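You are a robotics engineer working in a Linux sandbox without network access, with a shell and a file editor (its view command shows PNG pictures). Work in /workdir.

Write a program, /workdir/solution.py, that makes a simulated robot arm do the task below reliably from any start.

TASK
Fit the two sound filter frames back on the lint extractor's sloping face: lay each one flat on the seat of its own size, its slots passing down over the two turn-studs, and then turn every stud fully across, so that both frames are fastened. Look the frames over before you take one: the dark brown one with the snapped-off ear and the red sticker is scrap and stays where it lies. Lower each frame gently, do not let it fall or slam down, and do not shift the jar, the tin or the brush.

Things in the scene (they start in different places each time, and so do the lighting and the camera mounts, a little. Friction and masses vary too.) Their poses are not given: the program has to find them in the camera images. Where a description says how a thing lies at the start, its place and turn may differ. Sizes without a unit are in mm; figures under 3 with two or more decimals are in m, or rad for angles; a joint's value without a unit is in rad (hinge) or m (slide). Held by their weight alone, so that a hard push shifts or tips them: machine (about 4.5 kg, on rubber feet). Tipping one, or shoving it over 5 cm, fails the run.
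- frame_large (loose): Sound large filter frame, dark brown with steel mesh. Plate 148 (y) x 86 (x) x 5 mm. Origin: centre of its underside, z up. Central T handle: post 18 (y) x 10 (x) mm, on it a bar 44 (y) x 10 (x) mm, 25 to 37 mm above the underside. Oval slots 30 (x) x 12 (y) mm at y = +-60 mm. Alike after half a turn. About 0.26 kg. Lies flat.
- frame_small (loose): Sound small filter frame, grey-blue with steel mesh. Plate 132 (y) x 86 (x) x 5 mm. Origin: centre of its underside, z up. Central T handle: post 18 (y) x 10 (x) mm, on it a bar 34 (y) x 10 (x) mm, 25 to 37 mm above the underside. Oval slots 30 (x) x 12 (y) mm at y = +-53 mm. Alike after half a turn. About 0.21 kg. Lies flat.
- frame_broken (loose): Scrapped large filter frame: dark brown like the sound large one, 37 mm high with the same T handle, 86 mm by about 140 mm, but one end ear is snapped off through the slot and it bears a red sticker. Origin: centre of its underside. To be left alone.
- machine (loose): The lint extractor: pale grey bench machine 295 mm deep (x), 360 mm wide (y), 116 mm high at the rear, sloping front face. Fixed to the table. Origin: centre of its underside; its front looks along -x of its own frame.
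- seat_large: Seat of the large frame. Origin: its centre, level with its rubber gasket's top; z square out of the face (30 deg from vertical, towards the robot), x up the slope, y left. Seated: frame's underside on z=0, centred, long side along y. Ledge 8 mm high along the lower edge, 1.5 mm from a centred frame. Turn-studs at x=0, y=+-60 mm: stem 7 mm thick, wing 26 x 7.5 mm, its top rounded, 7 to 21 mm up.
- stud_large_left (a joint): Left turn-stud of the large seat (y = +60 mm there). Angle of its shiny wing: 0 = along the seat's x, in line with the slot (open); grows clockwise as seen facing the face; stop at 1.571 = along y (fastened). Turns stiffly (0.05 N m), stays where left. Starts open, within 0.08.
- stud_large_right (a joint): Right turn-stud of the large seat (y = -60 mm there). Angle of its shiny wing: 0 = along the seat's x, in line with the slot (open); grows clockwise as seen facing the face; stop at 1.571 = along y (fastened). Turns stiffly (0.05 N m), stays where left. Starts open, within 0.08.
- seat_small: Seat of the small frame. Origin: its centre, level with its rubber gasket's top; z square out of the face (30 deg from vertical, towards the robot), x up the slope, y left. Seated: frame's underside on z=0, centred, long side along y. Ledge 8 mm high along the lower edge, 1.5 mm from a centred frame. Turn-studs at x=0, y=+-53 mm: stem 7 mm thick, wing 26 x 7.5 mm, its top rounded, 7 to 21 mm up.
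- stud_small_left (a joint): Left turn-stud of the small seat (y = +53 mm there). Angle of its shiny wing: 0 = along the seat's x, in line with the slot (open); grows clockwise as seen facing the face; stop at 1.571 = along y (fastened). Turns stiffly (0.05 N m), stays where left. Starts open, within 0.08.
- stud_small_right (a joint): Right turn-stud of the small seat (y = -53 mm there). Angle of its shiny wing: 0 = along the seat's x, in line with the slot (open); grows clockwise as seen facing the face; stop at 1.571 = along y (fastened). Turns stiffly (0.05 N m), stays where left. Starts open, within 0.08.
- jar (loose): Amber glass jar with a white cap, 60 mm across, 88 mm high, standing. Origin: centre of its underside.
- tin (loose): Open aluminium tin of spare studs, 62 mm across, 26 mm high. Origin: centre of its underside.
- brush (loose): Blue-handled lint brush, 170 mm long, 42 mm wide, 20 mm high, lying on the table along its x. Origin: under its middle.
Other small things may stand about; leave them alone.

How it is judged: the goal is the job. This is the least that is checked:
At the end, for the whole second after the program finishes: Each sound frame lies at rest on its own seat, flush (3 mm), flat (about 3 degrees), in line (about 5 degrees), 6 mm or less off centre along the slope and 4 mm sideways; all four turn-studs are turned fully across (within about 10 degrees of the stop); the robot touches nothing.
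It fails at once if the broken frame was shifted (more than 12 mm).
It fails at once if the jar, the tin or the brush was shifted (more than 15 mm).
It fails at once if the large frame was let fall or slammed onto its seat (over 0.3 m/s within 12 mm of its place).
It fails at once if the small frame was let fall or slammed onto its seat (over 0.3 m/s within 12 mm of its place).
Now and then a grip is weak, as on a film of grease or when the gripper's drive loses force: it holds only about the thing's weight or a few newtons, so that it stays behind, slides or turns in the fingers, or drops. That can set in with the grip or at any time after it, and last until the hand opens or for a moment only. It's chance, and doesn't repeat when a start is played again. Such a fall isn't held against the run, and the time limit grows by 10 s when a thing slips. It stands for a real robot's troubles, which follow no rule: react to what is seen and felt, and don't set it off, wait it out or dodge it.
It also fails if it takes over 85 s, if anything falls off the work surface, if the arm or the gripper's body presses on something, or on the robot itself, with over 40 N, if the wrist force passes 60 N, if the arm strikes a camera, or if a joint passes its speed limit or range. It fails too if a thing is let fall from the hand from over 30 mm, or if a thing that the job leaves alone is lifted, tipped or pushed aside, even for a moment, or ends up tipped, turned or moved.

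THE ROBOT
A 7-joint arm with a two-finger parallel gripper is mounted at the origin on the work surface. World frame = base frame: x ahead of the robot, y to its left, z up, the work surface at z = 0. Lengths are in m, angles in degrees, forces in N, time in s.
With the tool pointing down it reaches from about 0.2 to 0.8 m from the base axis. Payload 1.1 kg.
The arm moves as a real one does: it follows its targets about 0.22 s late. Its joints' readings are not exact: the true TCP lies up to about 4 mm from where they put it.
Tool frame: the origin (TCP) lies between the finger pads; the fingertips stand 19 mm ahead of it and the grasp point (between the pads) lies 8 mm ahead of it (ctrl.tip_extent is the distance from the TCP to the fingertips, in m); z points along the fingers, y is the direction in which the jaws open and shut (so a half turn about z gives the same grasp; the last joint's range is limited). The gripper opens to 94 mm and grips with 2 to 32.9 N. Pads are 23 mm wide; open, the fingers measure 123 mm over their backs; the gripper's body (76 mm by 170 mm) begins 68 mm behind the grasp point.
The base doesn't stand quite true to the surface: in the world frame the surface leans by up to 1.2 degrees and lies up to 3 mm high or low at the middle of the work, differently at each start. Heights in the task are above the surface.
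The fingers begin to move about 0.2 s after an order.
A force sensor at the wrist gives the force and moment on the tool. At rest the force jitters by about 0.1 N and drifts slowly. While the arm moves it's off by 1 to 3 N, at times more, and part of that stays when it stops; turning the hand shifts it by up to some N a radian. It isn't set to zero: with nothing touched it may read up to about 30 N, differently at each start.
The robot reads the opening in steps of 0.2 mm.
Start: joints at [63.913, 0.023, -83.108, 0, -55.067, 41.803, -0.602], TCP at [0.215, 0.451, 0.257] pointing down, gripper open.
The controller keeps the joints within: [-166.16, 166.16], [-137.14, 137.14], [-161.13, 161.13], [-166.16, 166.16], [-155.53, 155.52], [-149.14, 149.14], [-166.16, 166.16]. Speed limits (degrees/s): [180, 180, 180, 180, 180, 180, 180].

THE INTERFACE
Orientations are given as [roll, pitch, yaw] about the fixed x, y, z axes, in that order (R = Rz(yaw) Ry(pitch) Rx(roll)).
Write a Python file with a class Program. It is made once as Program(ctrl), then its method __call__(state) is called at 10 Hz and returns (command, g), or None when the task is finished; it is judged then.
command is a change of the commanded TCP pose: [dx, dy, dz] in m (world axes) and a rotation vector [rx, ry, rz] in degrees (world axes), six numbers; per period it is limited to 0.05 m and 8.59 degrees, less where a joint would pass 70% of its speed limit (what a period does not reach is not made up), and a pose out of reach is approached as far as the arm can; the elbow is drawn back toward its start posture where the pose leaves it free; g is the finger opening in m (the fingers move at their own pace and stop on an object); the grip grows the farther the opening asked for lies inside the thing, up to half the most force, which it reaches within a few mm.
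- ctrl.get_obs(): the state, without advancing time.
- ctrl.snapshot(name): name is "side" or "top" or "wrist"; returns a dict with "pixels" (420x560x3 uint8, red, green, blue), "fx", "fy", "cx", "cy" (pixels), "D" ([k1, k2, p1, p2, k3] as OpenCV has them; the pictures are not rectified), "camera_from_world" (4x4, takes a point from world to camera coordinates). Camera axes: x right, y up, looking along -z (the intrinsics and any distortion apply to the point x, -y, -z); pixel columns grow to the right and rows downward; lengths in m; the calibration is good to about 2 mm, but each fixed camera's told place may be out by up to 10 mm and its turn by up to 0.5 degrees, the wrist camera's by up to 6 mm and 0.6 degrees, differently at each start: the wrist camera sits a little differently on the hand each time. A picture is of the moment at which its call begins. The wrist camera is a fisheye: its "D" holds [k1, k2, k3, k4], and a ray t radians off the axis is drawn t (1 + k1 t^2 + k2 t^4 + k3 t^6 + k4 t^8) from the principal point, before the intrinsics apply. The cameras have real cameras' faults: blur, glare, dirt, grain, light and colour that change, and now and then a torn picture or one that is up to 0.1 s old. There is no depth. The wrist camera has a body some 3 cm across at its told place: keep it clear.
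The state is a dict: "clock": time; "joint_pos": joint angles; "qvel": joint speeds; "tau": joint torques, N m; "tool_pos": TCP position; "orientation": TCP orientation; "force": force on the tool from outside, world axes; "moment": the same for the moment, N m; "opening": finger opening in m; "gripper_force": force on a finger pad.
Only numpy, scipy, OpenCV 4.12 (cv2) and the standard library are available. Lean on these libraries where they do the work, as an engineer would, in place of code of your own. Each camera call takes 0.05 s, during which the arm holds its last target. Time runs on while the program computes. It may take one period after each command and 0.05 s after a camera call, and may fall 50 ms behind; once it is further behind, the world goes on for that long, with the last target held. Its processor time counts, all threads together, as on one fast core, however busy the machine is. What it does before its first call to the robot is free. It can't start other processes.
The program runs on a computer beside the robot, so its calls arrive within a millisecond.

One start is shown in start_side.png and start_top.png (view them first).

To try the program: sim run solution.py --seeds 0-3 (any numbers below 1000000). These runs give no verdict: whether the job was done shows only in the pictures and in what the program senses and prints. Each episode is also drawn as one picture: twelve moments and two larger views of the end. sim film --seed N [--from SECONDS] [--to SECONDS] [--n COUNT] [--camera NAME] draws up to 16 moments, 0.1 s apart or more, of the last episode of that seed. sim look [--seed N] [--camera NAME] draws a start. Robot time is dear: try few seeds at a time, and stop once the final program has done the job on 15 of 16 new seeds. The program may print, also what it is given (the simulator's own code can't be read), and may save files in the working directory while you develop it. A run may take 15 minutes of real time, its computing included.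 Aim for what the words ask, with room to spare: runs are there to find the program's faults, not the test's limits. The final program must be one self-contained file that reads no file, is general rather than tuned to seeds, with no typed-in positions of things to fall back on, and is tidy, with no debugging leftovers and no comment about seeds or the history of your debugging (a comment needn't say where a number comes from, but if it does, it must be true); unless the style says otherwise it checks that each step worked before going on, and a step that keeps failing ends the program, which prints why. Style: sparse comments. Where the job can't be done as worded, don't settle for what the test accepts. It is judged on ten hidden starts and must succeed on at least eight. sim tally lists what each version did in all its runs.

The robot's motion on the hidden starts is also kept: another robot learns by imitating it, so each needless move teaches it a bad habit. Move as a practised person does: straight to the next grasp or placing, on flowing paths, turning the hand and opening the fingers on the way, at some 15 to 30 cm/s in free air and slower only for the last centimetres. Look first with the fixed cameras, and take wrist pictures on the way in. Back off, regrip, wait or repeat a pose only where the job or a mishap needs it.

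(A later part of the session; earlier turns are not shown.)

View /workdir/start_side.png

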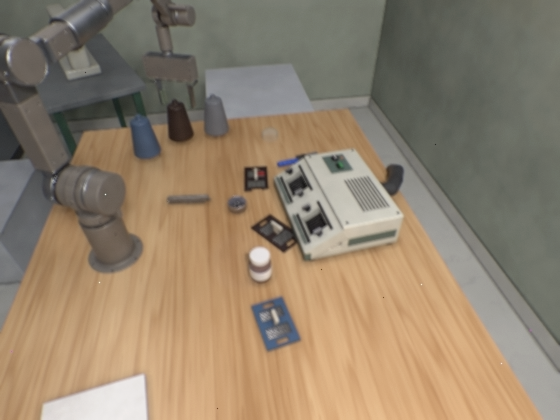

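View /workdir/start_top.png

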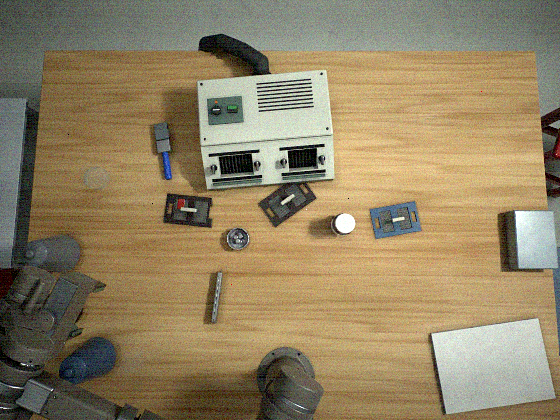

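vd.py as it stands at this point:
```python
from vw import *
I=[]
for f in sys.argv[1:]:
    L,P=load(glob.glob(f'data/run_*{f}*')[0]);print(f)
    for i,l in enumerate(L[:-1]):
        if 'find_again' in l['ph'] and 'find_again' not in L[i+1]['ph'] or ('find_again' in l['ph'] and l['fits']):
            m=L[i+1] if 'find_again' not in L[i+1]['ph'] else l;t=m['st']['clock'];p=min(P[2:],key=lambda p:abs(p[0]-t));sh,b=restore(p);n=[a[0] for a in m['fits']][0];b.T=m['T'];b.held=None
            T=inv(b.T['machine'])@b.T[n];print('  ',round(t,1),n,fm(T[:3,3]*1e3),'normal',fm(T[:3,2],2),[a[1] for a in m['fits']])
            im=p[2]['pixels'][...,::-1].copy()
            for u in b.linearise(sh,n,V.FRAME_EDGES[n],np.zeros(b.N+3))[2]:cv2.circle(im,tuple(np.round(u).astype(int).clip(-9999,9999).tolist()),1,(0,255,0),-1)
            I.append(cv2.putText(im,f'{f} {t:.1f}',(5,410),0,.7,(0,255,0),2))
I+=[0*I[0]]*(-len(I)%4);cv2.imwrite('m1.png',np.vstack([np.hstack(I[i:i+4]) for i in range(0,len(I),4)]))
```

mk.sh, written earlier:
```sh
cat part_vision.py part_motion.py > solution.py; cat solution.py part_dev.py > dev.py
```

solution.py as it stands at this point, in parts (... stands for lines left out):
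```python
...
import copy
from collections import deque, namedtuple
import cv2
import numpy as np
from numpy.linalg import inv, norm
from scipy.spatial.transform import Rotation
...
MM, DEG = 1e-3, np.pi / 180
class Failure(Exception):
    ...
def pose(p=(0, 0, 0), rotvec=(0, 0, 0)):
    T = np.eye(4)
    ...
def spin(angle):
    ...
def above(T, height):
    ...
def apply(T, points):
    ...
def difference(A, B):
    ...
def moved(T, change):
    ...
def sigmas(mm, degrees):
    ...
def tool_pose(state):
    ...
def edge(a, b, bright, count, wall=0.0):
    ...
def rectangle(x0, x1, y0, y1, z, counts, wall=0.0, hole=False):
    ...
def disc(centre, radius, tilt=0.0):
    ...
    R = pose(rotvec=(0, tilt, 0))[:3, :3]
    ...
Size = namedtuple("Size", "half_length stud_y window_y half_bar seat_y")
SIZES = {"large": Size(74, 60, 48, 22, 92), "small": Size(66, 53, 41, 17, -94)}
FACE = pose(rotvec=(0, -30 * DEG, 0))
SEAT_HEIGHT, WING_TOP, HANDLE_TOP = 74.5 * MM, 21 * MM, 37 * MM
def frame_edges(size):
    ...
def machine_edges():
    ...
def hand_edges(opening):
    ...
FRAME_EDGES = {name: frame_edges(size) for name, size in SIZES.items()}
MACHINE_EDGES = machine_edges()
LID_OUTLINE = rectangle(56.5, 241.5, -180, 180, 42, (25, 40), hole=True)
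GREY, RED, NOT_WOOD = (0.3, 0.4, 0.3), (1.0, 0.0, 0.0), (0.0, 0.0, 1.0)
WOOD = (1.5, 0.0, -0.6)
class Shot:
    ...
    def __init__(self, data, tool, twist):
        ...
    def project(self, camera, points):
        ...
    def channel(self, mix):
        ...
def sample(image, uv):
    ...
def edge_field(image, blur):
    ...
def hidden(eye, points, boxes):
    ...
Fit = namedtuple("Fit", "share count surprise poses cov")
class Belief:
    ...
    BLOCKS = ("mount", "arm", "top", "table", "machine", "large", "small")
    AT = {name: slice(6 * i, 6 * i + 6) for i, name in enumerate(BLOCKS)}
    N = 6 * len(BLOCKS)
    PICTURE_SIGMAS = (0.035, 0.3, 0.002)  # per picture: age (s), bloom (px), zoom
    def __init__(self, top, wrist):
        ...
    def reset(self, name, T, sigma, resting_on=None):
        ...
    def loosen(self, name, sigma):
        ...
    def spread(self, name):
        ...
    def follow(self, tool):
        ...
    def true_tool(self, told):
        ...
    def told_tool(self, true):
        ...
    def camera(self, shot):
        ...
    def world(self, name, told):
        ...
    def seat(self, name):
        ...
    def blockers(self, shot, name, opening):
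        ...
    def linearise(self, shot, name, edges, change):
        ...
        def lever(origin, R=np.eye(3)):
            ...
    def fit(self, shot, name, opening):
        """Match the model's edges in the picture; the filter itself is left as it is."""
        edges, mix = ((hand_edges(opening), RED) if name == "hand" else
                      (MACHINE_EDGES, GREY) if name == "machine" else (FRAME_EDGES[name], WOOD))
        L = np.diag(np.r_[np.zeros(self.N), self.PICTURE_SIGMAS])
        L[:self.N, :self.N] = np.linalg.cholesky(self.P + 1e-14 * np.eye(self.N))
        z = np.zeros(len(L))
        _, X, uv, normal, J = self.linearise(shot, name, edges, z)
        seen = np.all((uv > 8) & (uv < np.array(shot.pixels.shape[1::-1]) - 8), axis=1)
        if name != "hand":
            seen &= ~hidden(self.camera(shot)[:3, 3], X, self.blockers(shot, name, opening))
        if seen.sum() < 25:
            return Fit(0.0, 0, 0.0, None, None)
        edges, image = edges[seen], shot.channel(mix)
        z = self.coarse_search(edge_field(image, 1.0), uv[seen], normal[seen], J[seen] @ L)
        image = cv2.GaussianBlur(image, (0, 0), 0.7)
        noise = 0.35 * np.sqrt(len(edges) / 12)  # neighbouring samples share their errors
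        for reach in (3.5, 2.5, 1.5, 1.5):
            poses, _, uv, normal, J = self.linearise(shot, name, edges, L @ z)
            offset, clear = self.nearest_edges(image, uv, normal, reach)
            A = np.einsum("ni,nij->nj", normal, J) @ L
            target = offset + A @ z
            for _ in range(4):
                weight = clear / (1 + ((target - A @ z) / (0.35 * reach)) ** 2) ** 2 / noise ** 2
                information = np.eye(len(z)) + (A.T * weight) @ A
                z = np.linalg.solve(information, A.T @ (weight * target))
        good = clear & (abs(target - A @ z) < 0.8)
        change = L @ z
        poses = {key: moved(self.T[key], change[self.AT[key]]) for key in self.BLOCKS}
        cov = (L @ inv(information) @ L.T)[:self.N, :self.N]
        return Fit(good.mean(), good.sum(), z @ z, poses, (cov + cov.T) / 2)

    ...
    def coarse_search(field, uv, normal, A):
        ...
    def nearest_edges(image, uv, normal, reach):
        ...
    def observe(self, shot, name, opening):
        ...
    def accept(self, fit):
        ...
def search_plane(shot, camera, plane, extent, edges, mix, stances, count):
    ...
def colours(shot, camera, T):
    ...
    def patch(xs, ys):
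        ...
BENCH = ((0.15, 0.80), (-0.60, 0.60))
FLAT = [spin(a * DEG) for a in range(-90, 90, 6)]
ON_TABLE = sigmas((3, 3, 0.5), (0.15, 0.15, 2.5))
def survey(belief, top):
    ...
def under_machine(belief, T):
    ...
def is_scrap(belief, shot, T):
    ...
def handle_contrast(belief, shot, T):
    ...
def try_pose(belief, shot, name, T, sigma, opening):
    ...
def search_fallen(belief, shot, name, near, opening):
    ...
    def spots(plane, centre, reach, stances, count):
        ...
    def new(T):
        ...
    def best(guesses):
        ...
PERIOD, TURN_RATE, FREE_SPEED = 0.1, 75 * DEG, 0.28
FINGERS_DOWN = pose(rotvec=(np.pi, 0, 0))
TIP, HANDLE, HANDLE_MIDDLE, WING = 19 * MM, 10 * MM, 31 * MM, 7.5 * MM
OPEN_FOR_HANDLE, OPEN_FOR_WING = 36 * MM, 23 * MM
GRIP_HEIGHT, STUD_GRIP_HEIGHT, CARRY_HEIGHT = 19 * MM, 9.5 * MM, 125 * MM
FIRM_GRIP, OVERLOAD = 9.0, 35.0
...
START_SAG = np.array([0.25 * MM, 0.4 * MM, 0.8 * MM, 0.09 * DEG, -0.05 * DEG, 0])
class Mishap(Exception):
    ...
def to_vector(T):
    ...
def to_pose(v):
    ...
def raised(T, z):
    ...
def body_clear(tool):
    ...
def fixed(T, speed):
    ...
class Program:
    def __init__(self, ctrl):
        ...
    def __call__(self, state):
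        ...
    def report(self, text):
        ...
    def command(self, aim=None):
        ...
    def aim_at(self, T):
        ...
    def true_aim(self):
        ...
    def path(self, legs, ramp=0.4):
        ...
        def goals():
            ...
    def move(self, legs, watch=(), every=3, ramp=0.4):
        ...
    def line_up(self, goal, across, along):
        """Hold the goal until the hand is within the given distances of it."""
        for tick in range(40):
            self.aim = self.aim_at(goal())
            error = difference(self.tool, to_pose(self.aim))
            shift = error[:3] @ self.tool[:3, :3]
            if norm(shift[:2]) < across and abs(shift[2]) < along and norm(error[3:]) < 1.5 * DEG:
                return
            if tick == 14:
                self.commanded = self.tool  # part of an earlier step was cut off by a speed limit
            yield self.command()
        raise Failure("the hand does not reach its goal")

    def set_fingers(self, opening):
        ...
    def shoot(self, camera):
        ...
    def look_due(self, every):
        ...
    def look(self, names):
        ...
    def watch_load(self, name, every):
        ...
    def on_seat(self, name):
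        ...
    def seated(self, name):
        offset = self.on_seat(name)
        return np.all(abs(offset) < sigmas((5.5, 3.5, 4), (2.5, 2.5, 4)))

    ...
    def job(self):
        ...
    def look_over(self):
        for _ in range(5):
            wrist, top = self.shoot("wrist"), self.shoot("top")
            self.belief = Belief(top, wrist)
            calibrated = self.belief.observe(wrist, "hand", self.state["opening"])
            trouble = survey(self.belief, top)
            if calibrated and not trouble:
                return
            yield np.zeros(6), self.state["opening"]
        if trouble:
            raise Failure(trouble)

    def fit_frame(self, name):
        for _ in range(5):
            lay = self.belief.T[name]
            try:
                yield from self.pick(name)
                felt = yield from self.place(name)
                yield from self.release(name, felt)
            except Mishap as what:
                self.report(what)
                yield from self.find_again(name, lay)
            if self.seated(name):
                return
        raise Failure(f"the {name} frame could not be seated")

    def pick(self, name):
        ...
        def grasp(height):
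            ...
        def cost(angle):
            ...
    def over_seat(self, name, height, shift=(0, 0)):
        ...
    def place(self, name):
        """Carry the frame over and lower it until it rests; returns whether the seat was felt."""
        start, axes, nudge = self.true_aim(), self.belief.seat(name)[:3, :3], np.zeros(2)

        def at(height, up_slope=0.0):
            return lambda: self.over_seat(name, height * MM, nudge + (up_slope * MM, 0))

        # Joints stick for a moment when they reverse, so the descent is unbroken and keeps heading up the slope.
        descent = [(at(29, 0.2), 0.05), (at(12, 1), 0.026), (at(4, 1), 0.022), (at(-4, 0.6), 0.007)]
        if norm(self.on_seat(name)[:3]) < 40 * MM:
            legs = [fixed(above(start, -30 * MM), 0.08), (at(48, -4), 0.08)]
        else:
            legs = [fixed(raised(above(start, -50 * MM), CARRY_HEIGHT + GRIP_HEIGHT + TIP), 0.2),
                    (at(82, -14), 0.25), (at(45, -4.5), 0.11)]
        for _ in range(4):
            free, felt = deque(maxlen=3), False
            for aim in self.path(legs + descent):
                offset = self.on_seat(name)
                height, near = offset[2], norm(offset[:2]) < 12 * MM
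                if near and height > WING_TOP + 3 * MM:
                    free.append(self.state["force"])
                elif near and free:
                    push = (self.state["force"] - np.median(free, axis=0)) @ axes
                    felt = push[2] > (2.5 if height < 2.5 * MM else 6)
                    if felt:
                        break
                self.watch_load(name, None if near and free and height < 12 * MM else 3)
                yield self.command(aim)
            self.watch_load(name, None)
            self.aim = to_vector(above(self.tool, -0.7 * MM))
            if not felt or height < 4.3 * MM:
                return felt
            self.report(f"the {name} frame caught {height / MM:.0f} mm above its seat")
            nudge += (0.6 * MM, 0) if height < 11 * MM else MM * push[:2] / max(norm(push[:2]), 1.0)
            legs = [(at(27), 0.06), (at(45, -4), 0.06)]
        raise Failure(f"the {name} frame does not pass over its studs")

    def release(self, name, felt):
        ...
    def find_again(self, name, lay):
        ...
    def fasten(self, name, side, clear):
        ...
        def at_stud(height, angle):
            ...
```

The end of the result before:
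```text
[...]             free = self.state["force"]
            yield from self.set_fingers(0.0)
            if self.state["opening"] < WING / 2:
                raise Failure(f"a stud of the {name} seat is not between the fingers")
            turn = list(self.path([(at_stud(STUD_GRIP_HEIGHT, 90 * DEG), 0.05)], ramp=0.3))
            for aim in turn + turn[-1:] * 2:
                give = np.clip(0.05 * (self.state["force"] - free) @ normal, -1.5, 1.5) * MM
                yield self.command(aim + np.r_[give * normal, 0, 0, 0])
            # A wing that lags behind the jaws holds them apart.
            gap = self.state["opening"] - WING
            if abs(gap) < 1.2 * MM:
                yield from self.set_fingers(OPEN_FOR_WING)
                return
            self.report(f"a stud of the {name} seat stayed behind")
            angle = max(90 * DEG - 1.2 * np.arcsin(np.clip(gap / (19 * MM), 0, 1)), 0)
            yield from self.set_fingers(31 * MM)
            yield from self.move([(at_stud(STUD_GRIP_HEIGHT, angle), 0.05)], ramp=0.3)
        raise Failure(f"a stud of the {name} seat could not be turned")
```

```bash
cd /workdir; python3 vd.py 11616; sed 's/self.belief.seat(name)\[:3, :3\], np.zeros(2)/self.belief.seat(name)[:3, :3], np.array([0, 5.5*MM] if name=="large" else [-3.2*MM,0])/; s/^        studs = \[/        raise Failure("test over")\n        studs = [/' dev.py > weak.py;  sim run weak.py --seeds 18-19 | grep -v drawn; python3 summ.py 2
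```

View /workdir/m1.png

```text
11616
   6.5 large [ -67.0  118.7   64.6] normal [ -0.43   0.00   0.90] [0.04, 0.59, 0.64]
   7.7 large [-103.0  181.0  -74.4] normal [  0.00  -0.00   1.00] [0.95, 0.96, 0.56, 0.56, 0.34, 0.31, 0.54, 0.58, 0.53, 0.53, 0.95]
   22.9 small [ -85.0 -231.5   60.3] normal [ -0.29   0.00   0.96] [0.14, 0.34]
   23.9 small [-100.2 -336.0  -74.1] normal [  0.00  -0.00   1.00] [0.95, 0.95, 0.61, 0.59, 0.4, 0.39, 0.47, 0.47, 0.42, 0.44, 0.96]
   29.6 small [ -64.9 -165.1   63.2] normal [ -0.37  -0.00   0.93] [0.32, 0.36, 0.53, 0.56]
   30.8 small [ -64.9 -165.1   63.2] normal [ -0.37  -0.00   0.93] [0.45, 0.44, 0.51, 0.53, 0.21, 0.22, 0.17, 0.27, 0.31, 0.47, 0.47, 0.49, 0.49, 0.86, 0.86]
   34.0 small [ -64.9 -165.1   63.2] normal [ -0.37  -0.00   0.93] [0.43, 0.47, 0.45, 0.45, 0.31, 0.41, 0.41, 0.25, 0.38, 0.4, 0.39, 0.4, 0.24]
   37.8 small [ -64.9 -165.1   63.2] normal [ -0.37  -0.00   0.93] [0.38, 0.43, 0.39, 0.4, 0.0, 0.0, 0.51, 0.5, 0.53, 0.5, 0.53, 0.5, 0.0]
seed 18: ran (27.53 s, 0.78 s of it while the program computed)
  peaks (forces smoothed over 0.04 s; joint_speed as a share of its limit): {'wrist_N': 13.22, 'joint_speed': 0.37}
  printed:
    /workdir/data/run_215683_21431.pkl
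    8.8 s: the small frame caught 8 mm above its seat
    20.4 s: the large frame caught 19 mm above its seat
    22.2 s: the large frame caught 20 mm above its seat
    23.9 s: the large frame caught 20 mm above its seat
    26.2 s: the large frame caught 8 mm above its seat
    26.2 s: stopped, the large frame does not pass over its studs
seed 19: ran (34.78 s, 0.83 s of it while the program computed)
  peaks (forces smoothed over 0.04 s; joint_speed as a share of its limit): {'wrist_N': 16.28, 'joint_speed': 0.34}
  printed:
    /workdir/data/run_215683_21433.pkl
    7.4 s: the large frame caught 21 mm above its seat
    9.2 s: the large frame caught 20 mm above its seat
    14.5 s: the large frame slipped out of the fingers
    20.0 s: the small frame slipped out of the fingers
    27.1 s: the small frame caught 7 mm above its seat
    29.9 s: the small frame caught 6 mm above its seat
    33.4 s: stopped, test over
2 run
data/run_215683_21431.pkl T 26.2 cpu 0.03
   0.0 pick 3.8s share min 0.88 mac 0.99 df [  -0.1   -0.3    0.0] q7 -72
   3.8 carry small 4.0s share min 0.73 mac 0.90 G [   0.2   -0.1   38.0] [   0.3    0.2   37.7] gmin 16.4
   7.8 insert 1.9s @20 [   0.6    1.1] @8 [  -1.8    0.5] end [  -1.6    1.5   28.4] maxf [   2.4    1.8    9.3]
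   9.8 carry small 0.5s share min 0.69 mac 0.99 G [   0.8    0.6   39.1] [   0.7    0.5   38.8] gmin 16.4
  10.4 insert 1.7s @20 [  -2.4   -0.3] @8 [  -1.7    0.0] end [  -1.4   -0.1    1.1] maxf [   1.2    0.6    1.8]
  12.1 release maxf [   0.4    1.9    4.6] off [  -1.3    0.3    0.3   -0.0   -0.1   -0.1] [('small', 0.97, 58, 0), ('machine', 1.0, 125, 1)]
  12.4 pick 3.4s share min 0.91 mac 0.89 df [   0.4    0.1   -0.1] q7 -121
  15.7 carry large 4.2s share min 0.69 mac 0.90 G [   0.1    0.0   37.8] [   0.1    0.2   37.6] gmin 16.4
  19.9 insert 1.2s @20 [   1.4    4.5] @8 [   1.4    2.4] end [   5.7    2.6   27.6] maxf [   1.4    5.7   12.7]
  21.1 carry large 0.7s share min 0.65 mac 0.93 G [   0.2    0.2   37.6] [   0.2    0.2   37.6] gmin 16.4
  21.8 insert 1.0s @20 [  -0.9    5.2] @8 [  -0.3    3.4] end [   3.7    2.9   27.0] maxf [   2.5    7.4   16.0]
  22.9 carry large 0.7s share min 0.65 mac 0.93 G [   0.2    0.2   37.6] [   0.3    0.2   37.6] gmin 16.5
  23.6 insert 1.0s @20 [  -1.6    3.9] @8 [  -2.1    2.5] end [   3.4    1.8   27.2] maxf [   0.8    6.8    6.4]
  24.6 carry large 0.7s share min 0.65 mac 0.98 G [   0.3    0.2   37.6] [   0.3    0.2   37.7] gmin 16.5
  25.3 insert 0.9s @20 [  -1.9    3.1] @8 [  -2.0    2.0] end [  -2.0    2.0    9.5] maxf [   0.9    5.8    4.8]
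data/run_215683_21433.pkl T 33.4 cpu 0.04
   0.0 pick 3.8s share min 0.92 mac 0.96 df [   0.1    0.2    0.3] q7 -55
   3.8 carry large 3.2s share min 0.65 mac 0.93 G [   0.5   -0.1   38.1] [   0.6   -0.0   37.9] gmin 16.4
   7.1 insert 1.0s @20 [   0.9    3.1] @8 [   0.4    2.5] end [   5.9    2.8   27.4] maxf [   2.3    9.3   16.1]
   8.1 carry large 0.6s share min 0.62 mac 0.95 G [   0.8   -0.1   37.9] [   0.8    0.0   37.9] gmin 16.4
   8.8 insert 1.0s @20 [  -0.6    3.6] @8 [  -1.4    2.4] end [   4.5    2.5   26.7] maxf [   1.4    7.5   14.0]
   9.9 carry large 0.6s share min 0.64 mac 0.93 G [   0.9    0.0   37.9] [   0.9    0.1   37.9] gmin 16.4
  10.6 insert 1.4s @20 [  -1.7    2.4] @8 [  -2.2    1.8] end [  -1.7    2.6    2.1] maxf [   1.4    5.5    6.2]
  12.0 release maxf [   5.4    7.0   15.8] off [   0.6    4.1    2.1    0.1   -0.1    0.2] [('large', 0.89, 48, 5), ('machine', 0.9, 37, 1)]
  12.3 pick 1.3s share min 0.85 mac 0.88 df [  -0.2   -0.1   -0.0] q7 -54
  13.6 insert 0.9s @20 [  -2.2    1.6] @8 [  -2.5    1.7] end [  -1.3    3.2   28.9] maxf [   0.7    0.6    3.2]
  14.5 find_again 0.6s
  15.1 pick 4.1s share min 0.73 mac 0.82 df [   0.1   -0.3    0.0] q7 -126
  19.3 carry small 0.7s share min 0.93 mac 9.00 G [   0.1    0.0   37.8] [   0.1    0.0   37.7] gmin 0.0
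  20.0 find_again 0.6s
  20.6 pick 1.8s share min 0.84 mac 9.00 df [  -0.3    0.6   -0.1] q7 -126
  22.4 carry small 3.6s share min 0.67 mac 0.92 G [   0.2    0.1   37.9] [   0.1    0.1   37.7] gmin 16.4
  26.0 insert 2.2s @20 [   0.8   -0.1] @8 [  -1.5   -0.1] end [  -2.7   -0.3   31.8] maxf [   1.6    0.9    9.4]
  28.2 carry small 0.5s share min 0.69 mac 1.00 G [   0.2    0.3   37.7] [   0.2    0.3   37.7] gmin 16.3
  28.7 insert 2.3s @20 [  -2.9   -0.2] @8 [  -1.5    0.0] end [  -1.3    1.9   30.7] maxf [   1.3    5.8    9.9]
  30.9 carry small 0.6s share min 0.54 mac 0.98 G [   1.0    0.6   39.7] [   0.9    0.6   39.5] gmin 16.4
  31.5 insert 1.6s @20 [  -2.4   -0.1] @8 [  -1.1   -0.2] end [  -1.1   -0.4    1.4] maxf [   0.8    0.8    0.9]
  33.1 release maxf [   0.3    1.1    4.8] off [  -0.8   -0.0    0.3   -0.0   -0.2    0.1] [('small', 0.85, 46, 1), ('machine', 1.0, 104, 1)]
```

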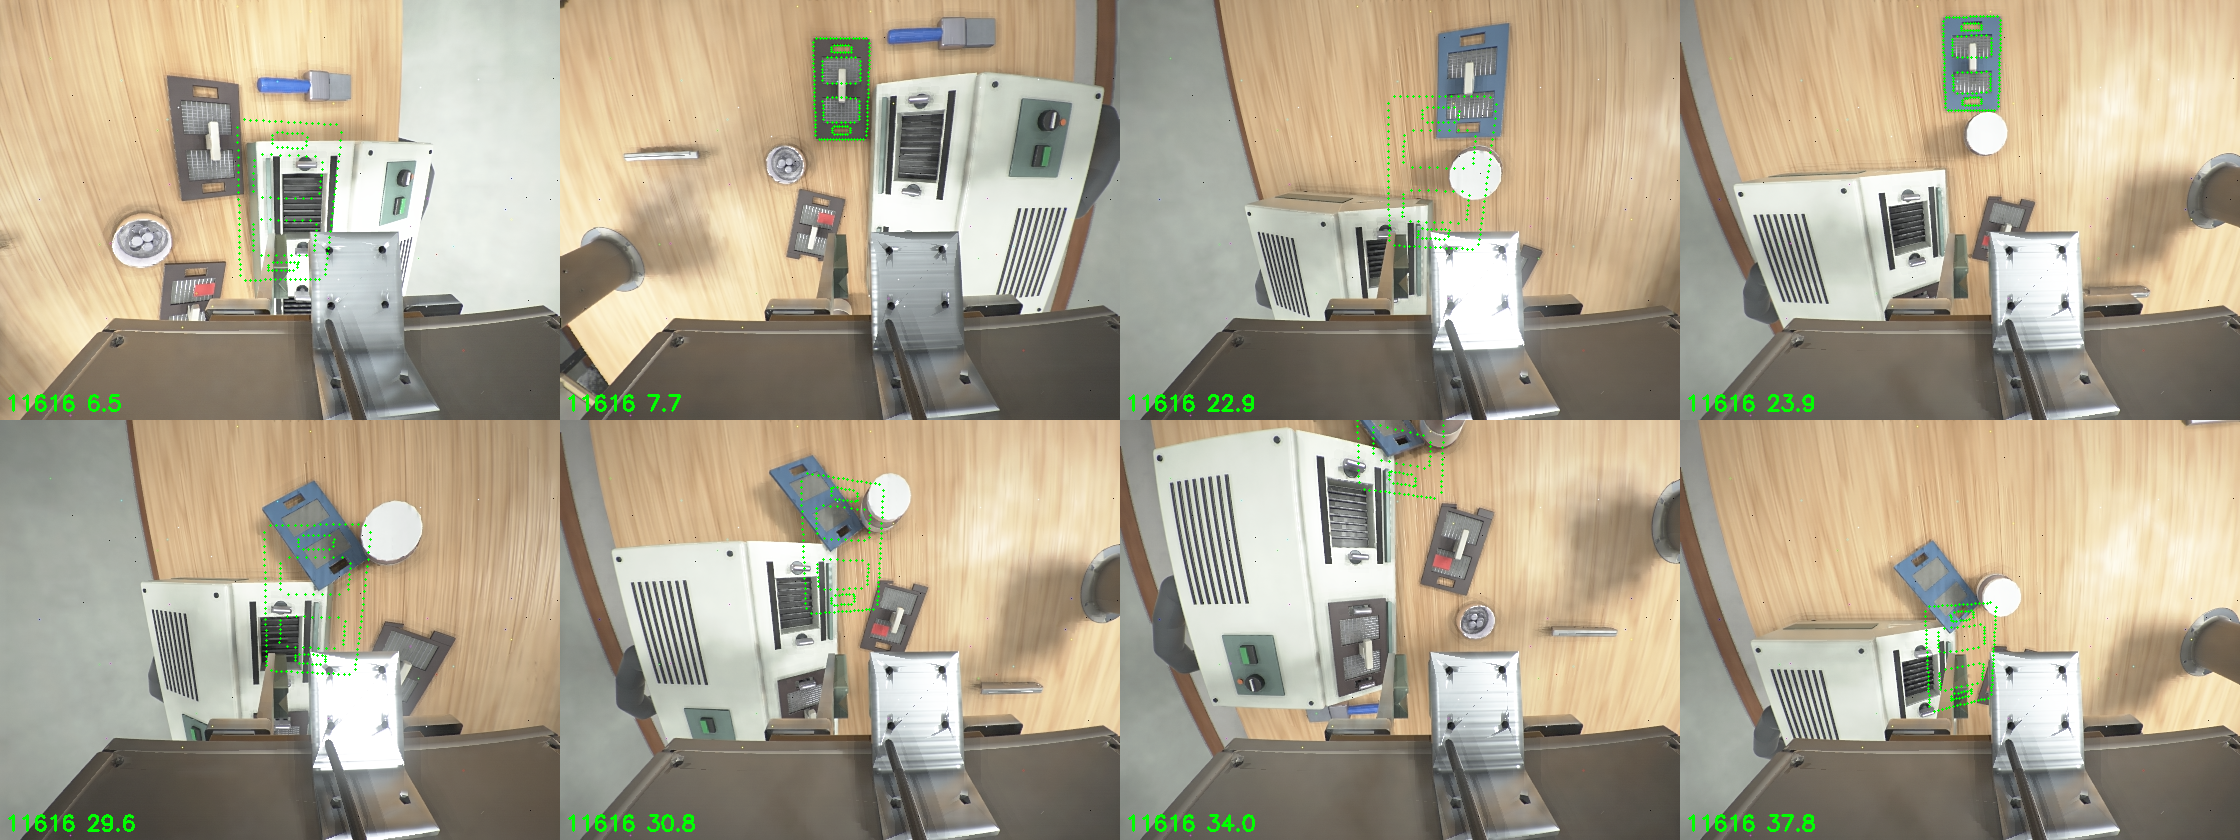

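```bash
cd /workdir; python3 - <<'E'
s=open('part_motion.py').read()
s=s.replace("nudge += (0.6 * MM, 0) if height < 11 * MM else MM * push[:2] / max(norm(push[:2]), 1.0)","nudge += (MM, 0) if height < 11 * MM else 1.8 * MM * push[:2] / max(norm(push[:2]), 1.5)")
s=s.replace("legs = [(at(27), 0.06), (at(45, -4), 0.06)]","legs = [(at(30), 0.06), *run_in]")
s=s.replace("legs = [fixed(above(start, -30 * MM), 0.08), (at(48, -4), 0.08)]","legs = [fixed(above(start, -32 * MM), 0.06), *run_in]")
s=s.replace('''        descent = [''','''        run_in = [(at(62, -11), 0.09), (at(45, -4.5), 0.06)]
        descent = [''')
s=s.replace('''        for _ in range(4):
            free, felt''','''        for _ in range(5):
            free, felt''')
s=s.replace("sigmas((5.5, 3.5, 4), (2.5, 2.5, 4))","sigmas((5.5, 4, 4), (2.5, 2.5, 4))")
s=s.replace("if tick == 14:","if tick == 20:")
s=s.replace("# part of an earlier step was cut off by a speed limit","# a speed limit may have cut an earlier step short")
s=s.replace('''        if trouble:
            raise Failure(trouble)
''','''        if trouble:
            raise Failure(trouble)
        self.report("the fingers were not recognised; the wrist camera is calibrated on the way")
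''')
open('part_motion.py','w').write(s)
E
sh mk.sh; rm -f data/run_*; awk 'length>120' solution.py; sim run solution.py --seeds 100-107
```

```text
seed 100: ran (40.93 s, 0.83 s of it while the program computed)
  peaks (forces smoothed over 0.04 s; joint_speed as a share of its limit): {'wrist_N': 13.49, 'joint_speed': 0.51}
  printed:
    39.6 s: both frames are seated and fastened
seed 101: ran (48.19 s, 0.84 s of it while the program computed)
  peaks (forces smoothed over 0.04 s; joint_speed as a share of its limit): {'wrist_N': 15.04, 'joint_speed': 0.53}
  printed:
    5.8 s: the small frame slipped out of the fingers
    16.8 s: the large frame slipped out of the fingers
    46.9 s: both frames are seated and fastened
seed 102: ran (42.71 s, 0.86 s of it while the program computed)
  peaks (forces smoothed over 0.04 s; joint_speed as a share of its limit): {'wrist_N': 10.09, 'joint_speed': 0.42}
  printed:
    41.4 s: both frames are seated and fastened
seed 103: ran (39.94 s, 0.84 s of it while the program computed)
  peaks (forces smoothed over 0.04 s; joint_speed as a share of its limit): {'wrist_N': 13.04, 'joint_speed': 0.42}
  printed:
    38.6 s: both frames are seated and fastened
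seed 104: ran (41.47 s, 0.77 s of it while the program computed)
  peaks (forces smoothed over 0.04 s; joint_speed as a share of its limit): {'wrist_N': 12.9, 'joint_speed': 0.42}
  printed:
    40.2 s: both frames are seated and fastened
seed 105: ran (45.63 s, 0.73 s of it while the program computed)
  peaks (forces smoothed over 0.04 s; joint_speed as a share of its limit): {'wrist_N': 14.52, 'joint_speed': 0.52}
  printed:
    13.7 s: the large frame slipped out of the fingers
    44.3 s: both frames are seated and fastened
seed 106: ran (41.26 s, 0.81 s of it while the program computed)
  peaks (forces smoothed over 0.04 s; joint_speed as a share of its limit): {'wrist_N': 14.47, 'joint_speed': 0.42}
  printed:
    40.0 s: both frames are seated and fastened
seed 107: ran (46.31 s, 0.76 s of it while the program computed)
  peaks (forces smoothed over 0.04 s; joint_speed as a share of its limit): {'wrist_N': 11.54, 'joint_speed': 0.42}
  printed:
    4.9 s: the large frame slipped out of the fingers
    16.0 s: the small frame slipped out of the fingers
    45.0 s: both frames are seated and fastened
seed 100 drawn, picture: /workdir/pics/film_57_100.png
seed 101 drawn, picture: /workdir/pics/film_57_101.png
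seed 102 drawn, picture: /workdir/pics/film_57_102.png
seed 103 drawn, picture: /workdir/pics/film_57_103.png
seed 104 drawn, picture: /workdir/pics/film_57_104.png
seed 105 drawn, picture: /workdir/pics/film_57_105.png
seed 106 drawn, picture: /workdir/pics/film_57_106.png
seed 107 drawn, picture: /workdir/pics/film_57_107.png
8 run
```

```bash
cd /workdir; sim run solution.py --seeds 108-115 | grep -v drawn; python3 - <<'E'
import cv2,glob,numpy as np
for k,rng in enumerate((range(100,108),range(108,116))):
    I=[]
    for s in rng:
        im=cv2.imread(glob.glob(f'pics/film_*_{s}.png')[0]);t=im[675+130:675+290,600+130:600+490]
        I.append(cv2.putText(cv2.resize(t,None,fx=2.7,fy=2.7,interpolation=cv2.INTER_CUBIC),str(s),(5,30),0,1,(0,255,0),2))
    cv2.imwrite(f'm{k+1}.png',np.vstack([np.hstack(I[i:i+2]) for i in range(0,8,2)]))
E
```

View /workdir/m1.png

View /workdir/m2.png

```text
seed 108: ran (39.25 s, 0.85 s of it while the program computed)
  peaks (forces smoothed over 0.04 s; joint_speed as a share of its limit): {'wrist_N': 15.9, 'joint_speed': 0.42}
  printed:
    38.0 s: both frames are seated and fastened
seed 109: ran (38.71 s, 0.81 s of it while the program computed)
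  peaks (forces smoothed over 0.04 s; joint_speed as a share of its limit): {'wrist_N': 17.03, 'joint_speed': 0.42}
  printed:
    37.4 s: both frames are seated and fastened
seed 110: ran (41.75 s, 0.8 s of it while the program computed)
  peaks (forces smoothed over 0.04 s; joint_speed as a share of its limit): {'wrist_N': 15.32, 'joint_speed': 0.42}
  printed:
    40.5 s: both frames are seated and fastened
seed 111: ran (42.89 s, 0.79 s of it while the program computed)
  peaks (forces smoothed over 0.04 s; joint_speed as a share of its limit): {'wrist_N': 15.85, 'joint_speed': 0.53}
  printed:
    41.6 s: both frames are seated and fastened
seed 112: ran (41.3 s, 0.8 s of it while the program computed)
  peaks (forces smoothed over 0.04 s; joint_speed as a share of its limit): {'wrist_N': 12.5, 'joint_speed': 0.42}
  printed:
    40.0 s: both frames are seated and fastened
seed 113: ran (42.1 s, 0.85 s of it while the program computed)
  peaks (forces smoothed over 0.04 s; joint_speed as a share of its limit): {'wrist_N': 13.15, 'joint_speed': 0.52}
  printed:
    40.8 s: both frames are seated and fastened
seed 114: ran (47.2 s, 0.85 s of it while the program computed)
  peaks (forces smoothed over 0.04 s; joint_speed as a share of its limit): {'wrist_N': 14.61, 'joint_speed': 0.53}
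  printed:
    4.7 s: the small frame slipped out of the fingers
    17.0 s: the large frame slipped out of the fingers
    45.9 s: both frames are seated and fastened
seed 115: ran (41.46 s, 0.71 s of it while the program computed)
  peaks (forces smoothed over 0.04 s; joint_speed as a share of its limit): {'wrist_N': 14.09, 'joint_speed': 0.53}
  printed:
    40.2 s: both frames are seated and fastened
8 run
```

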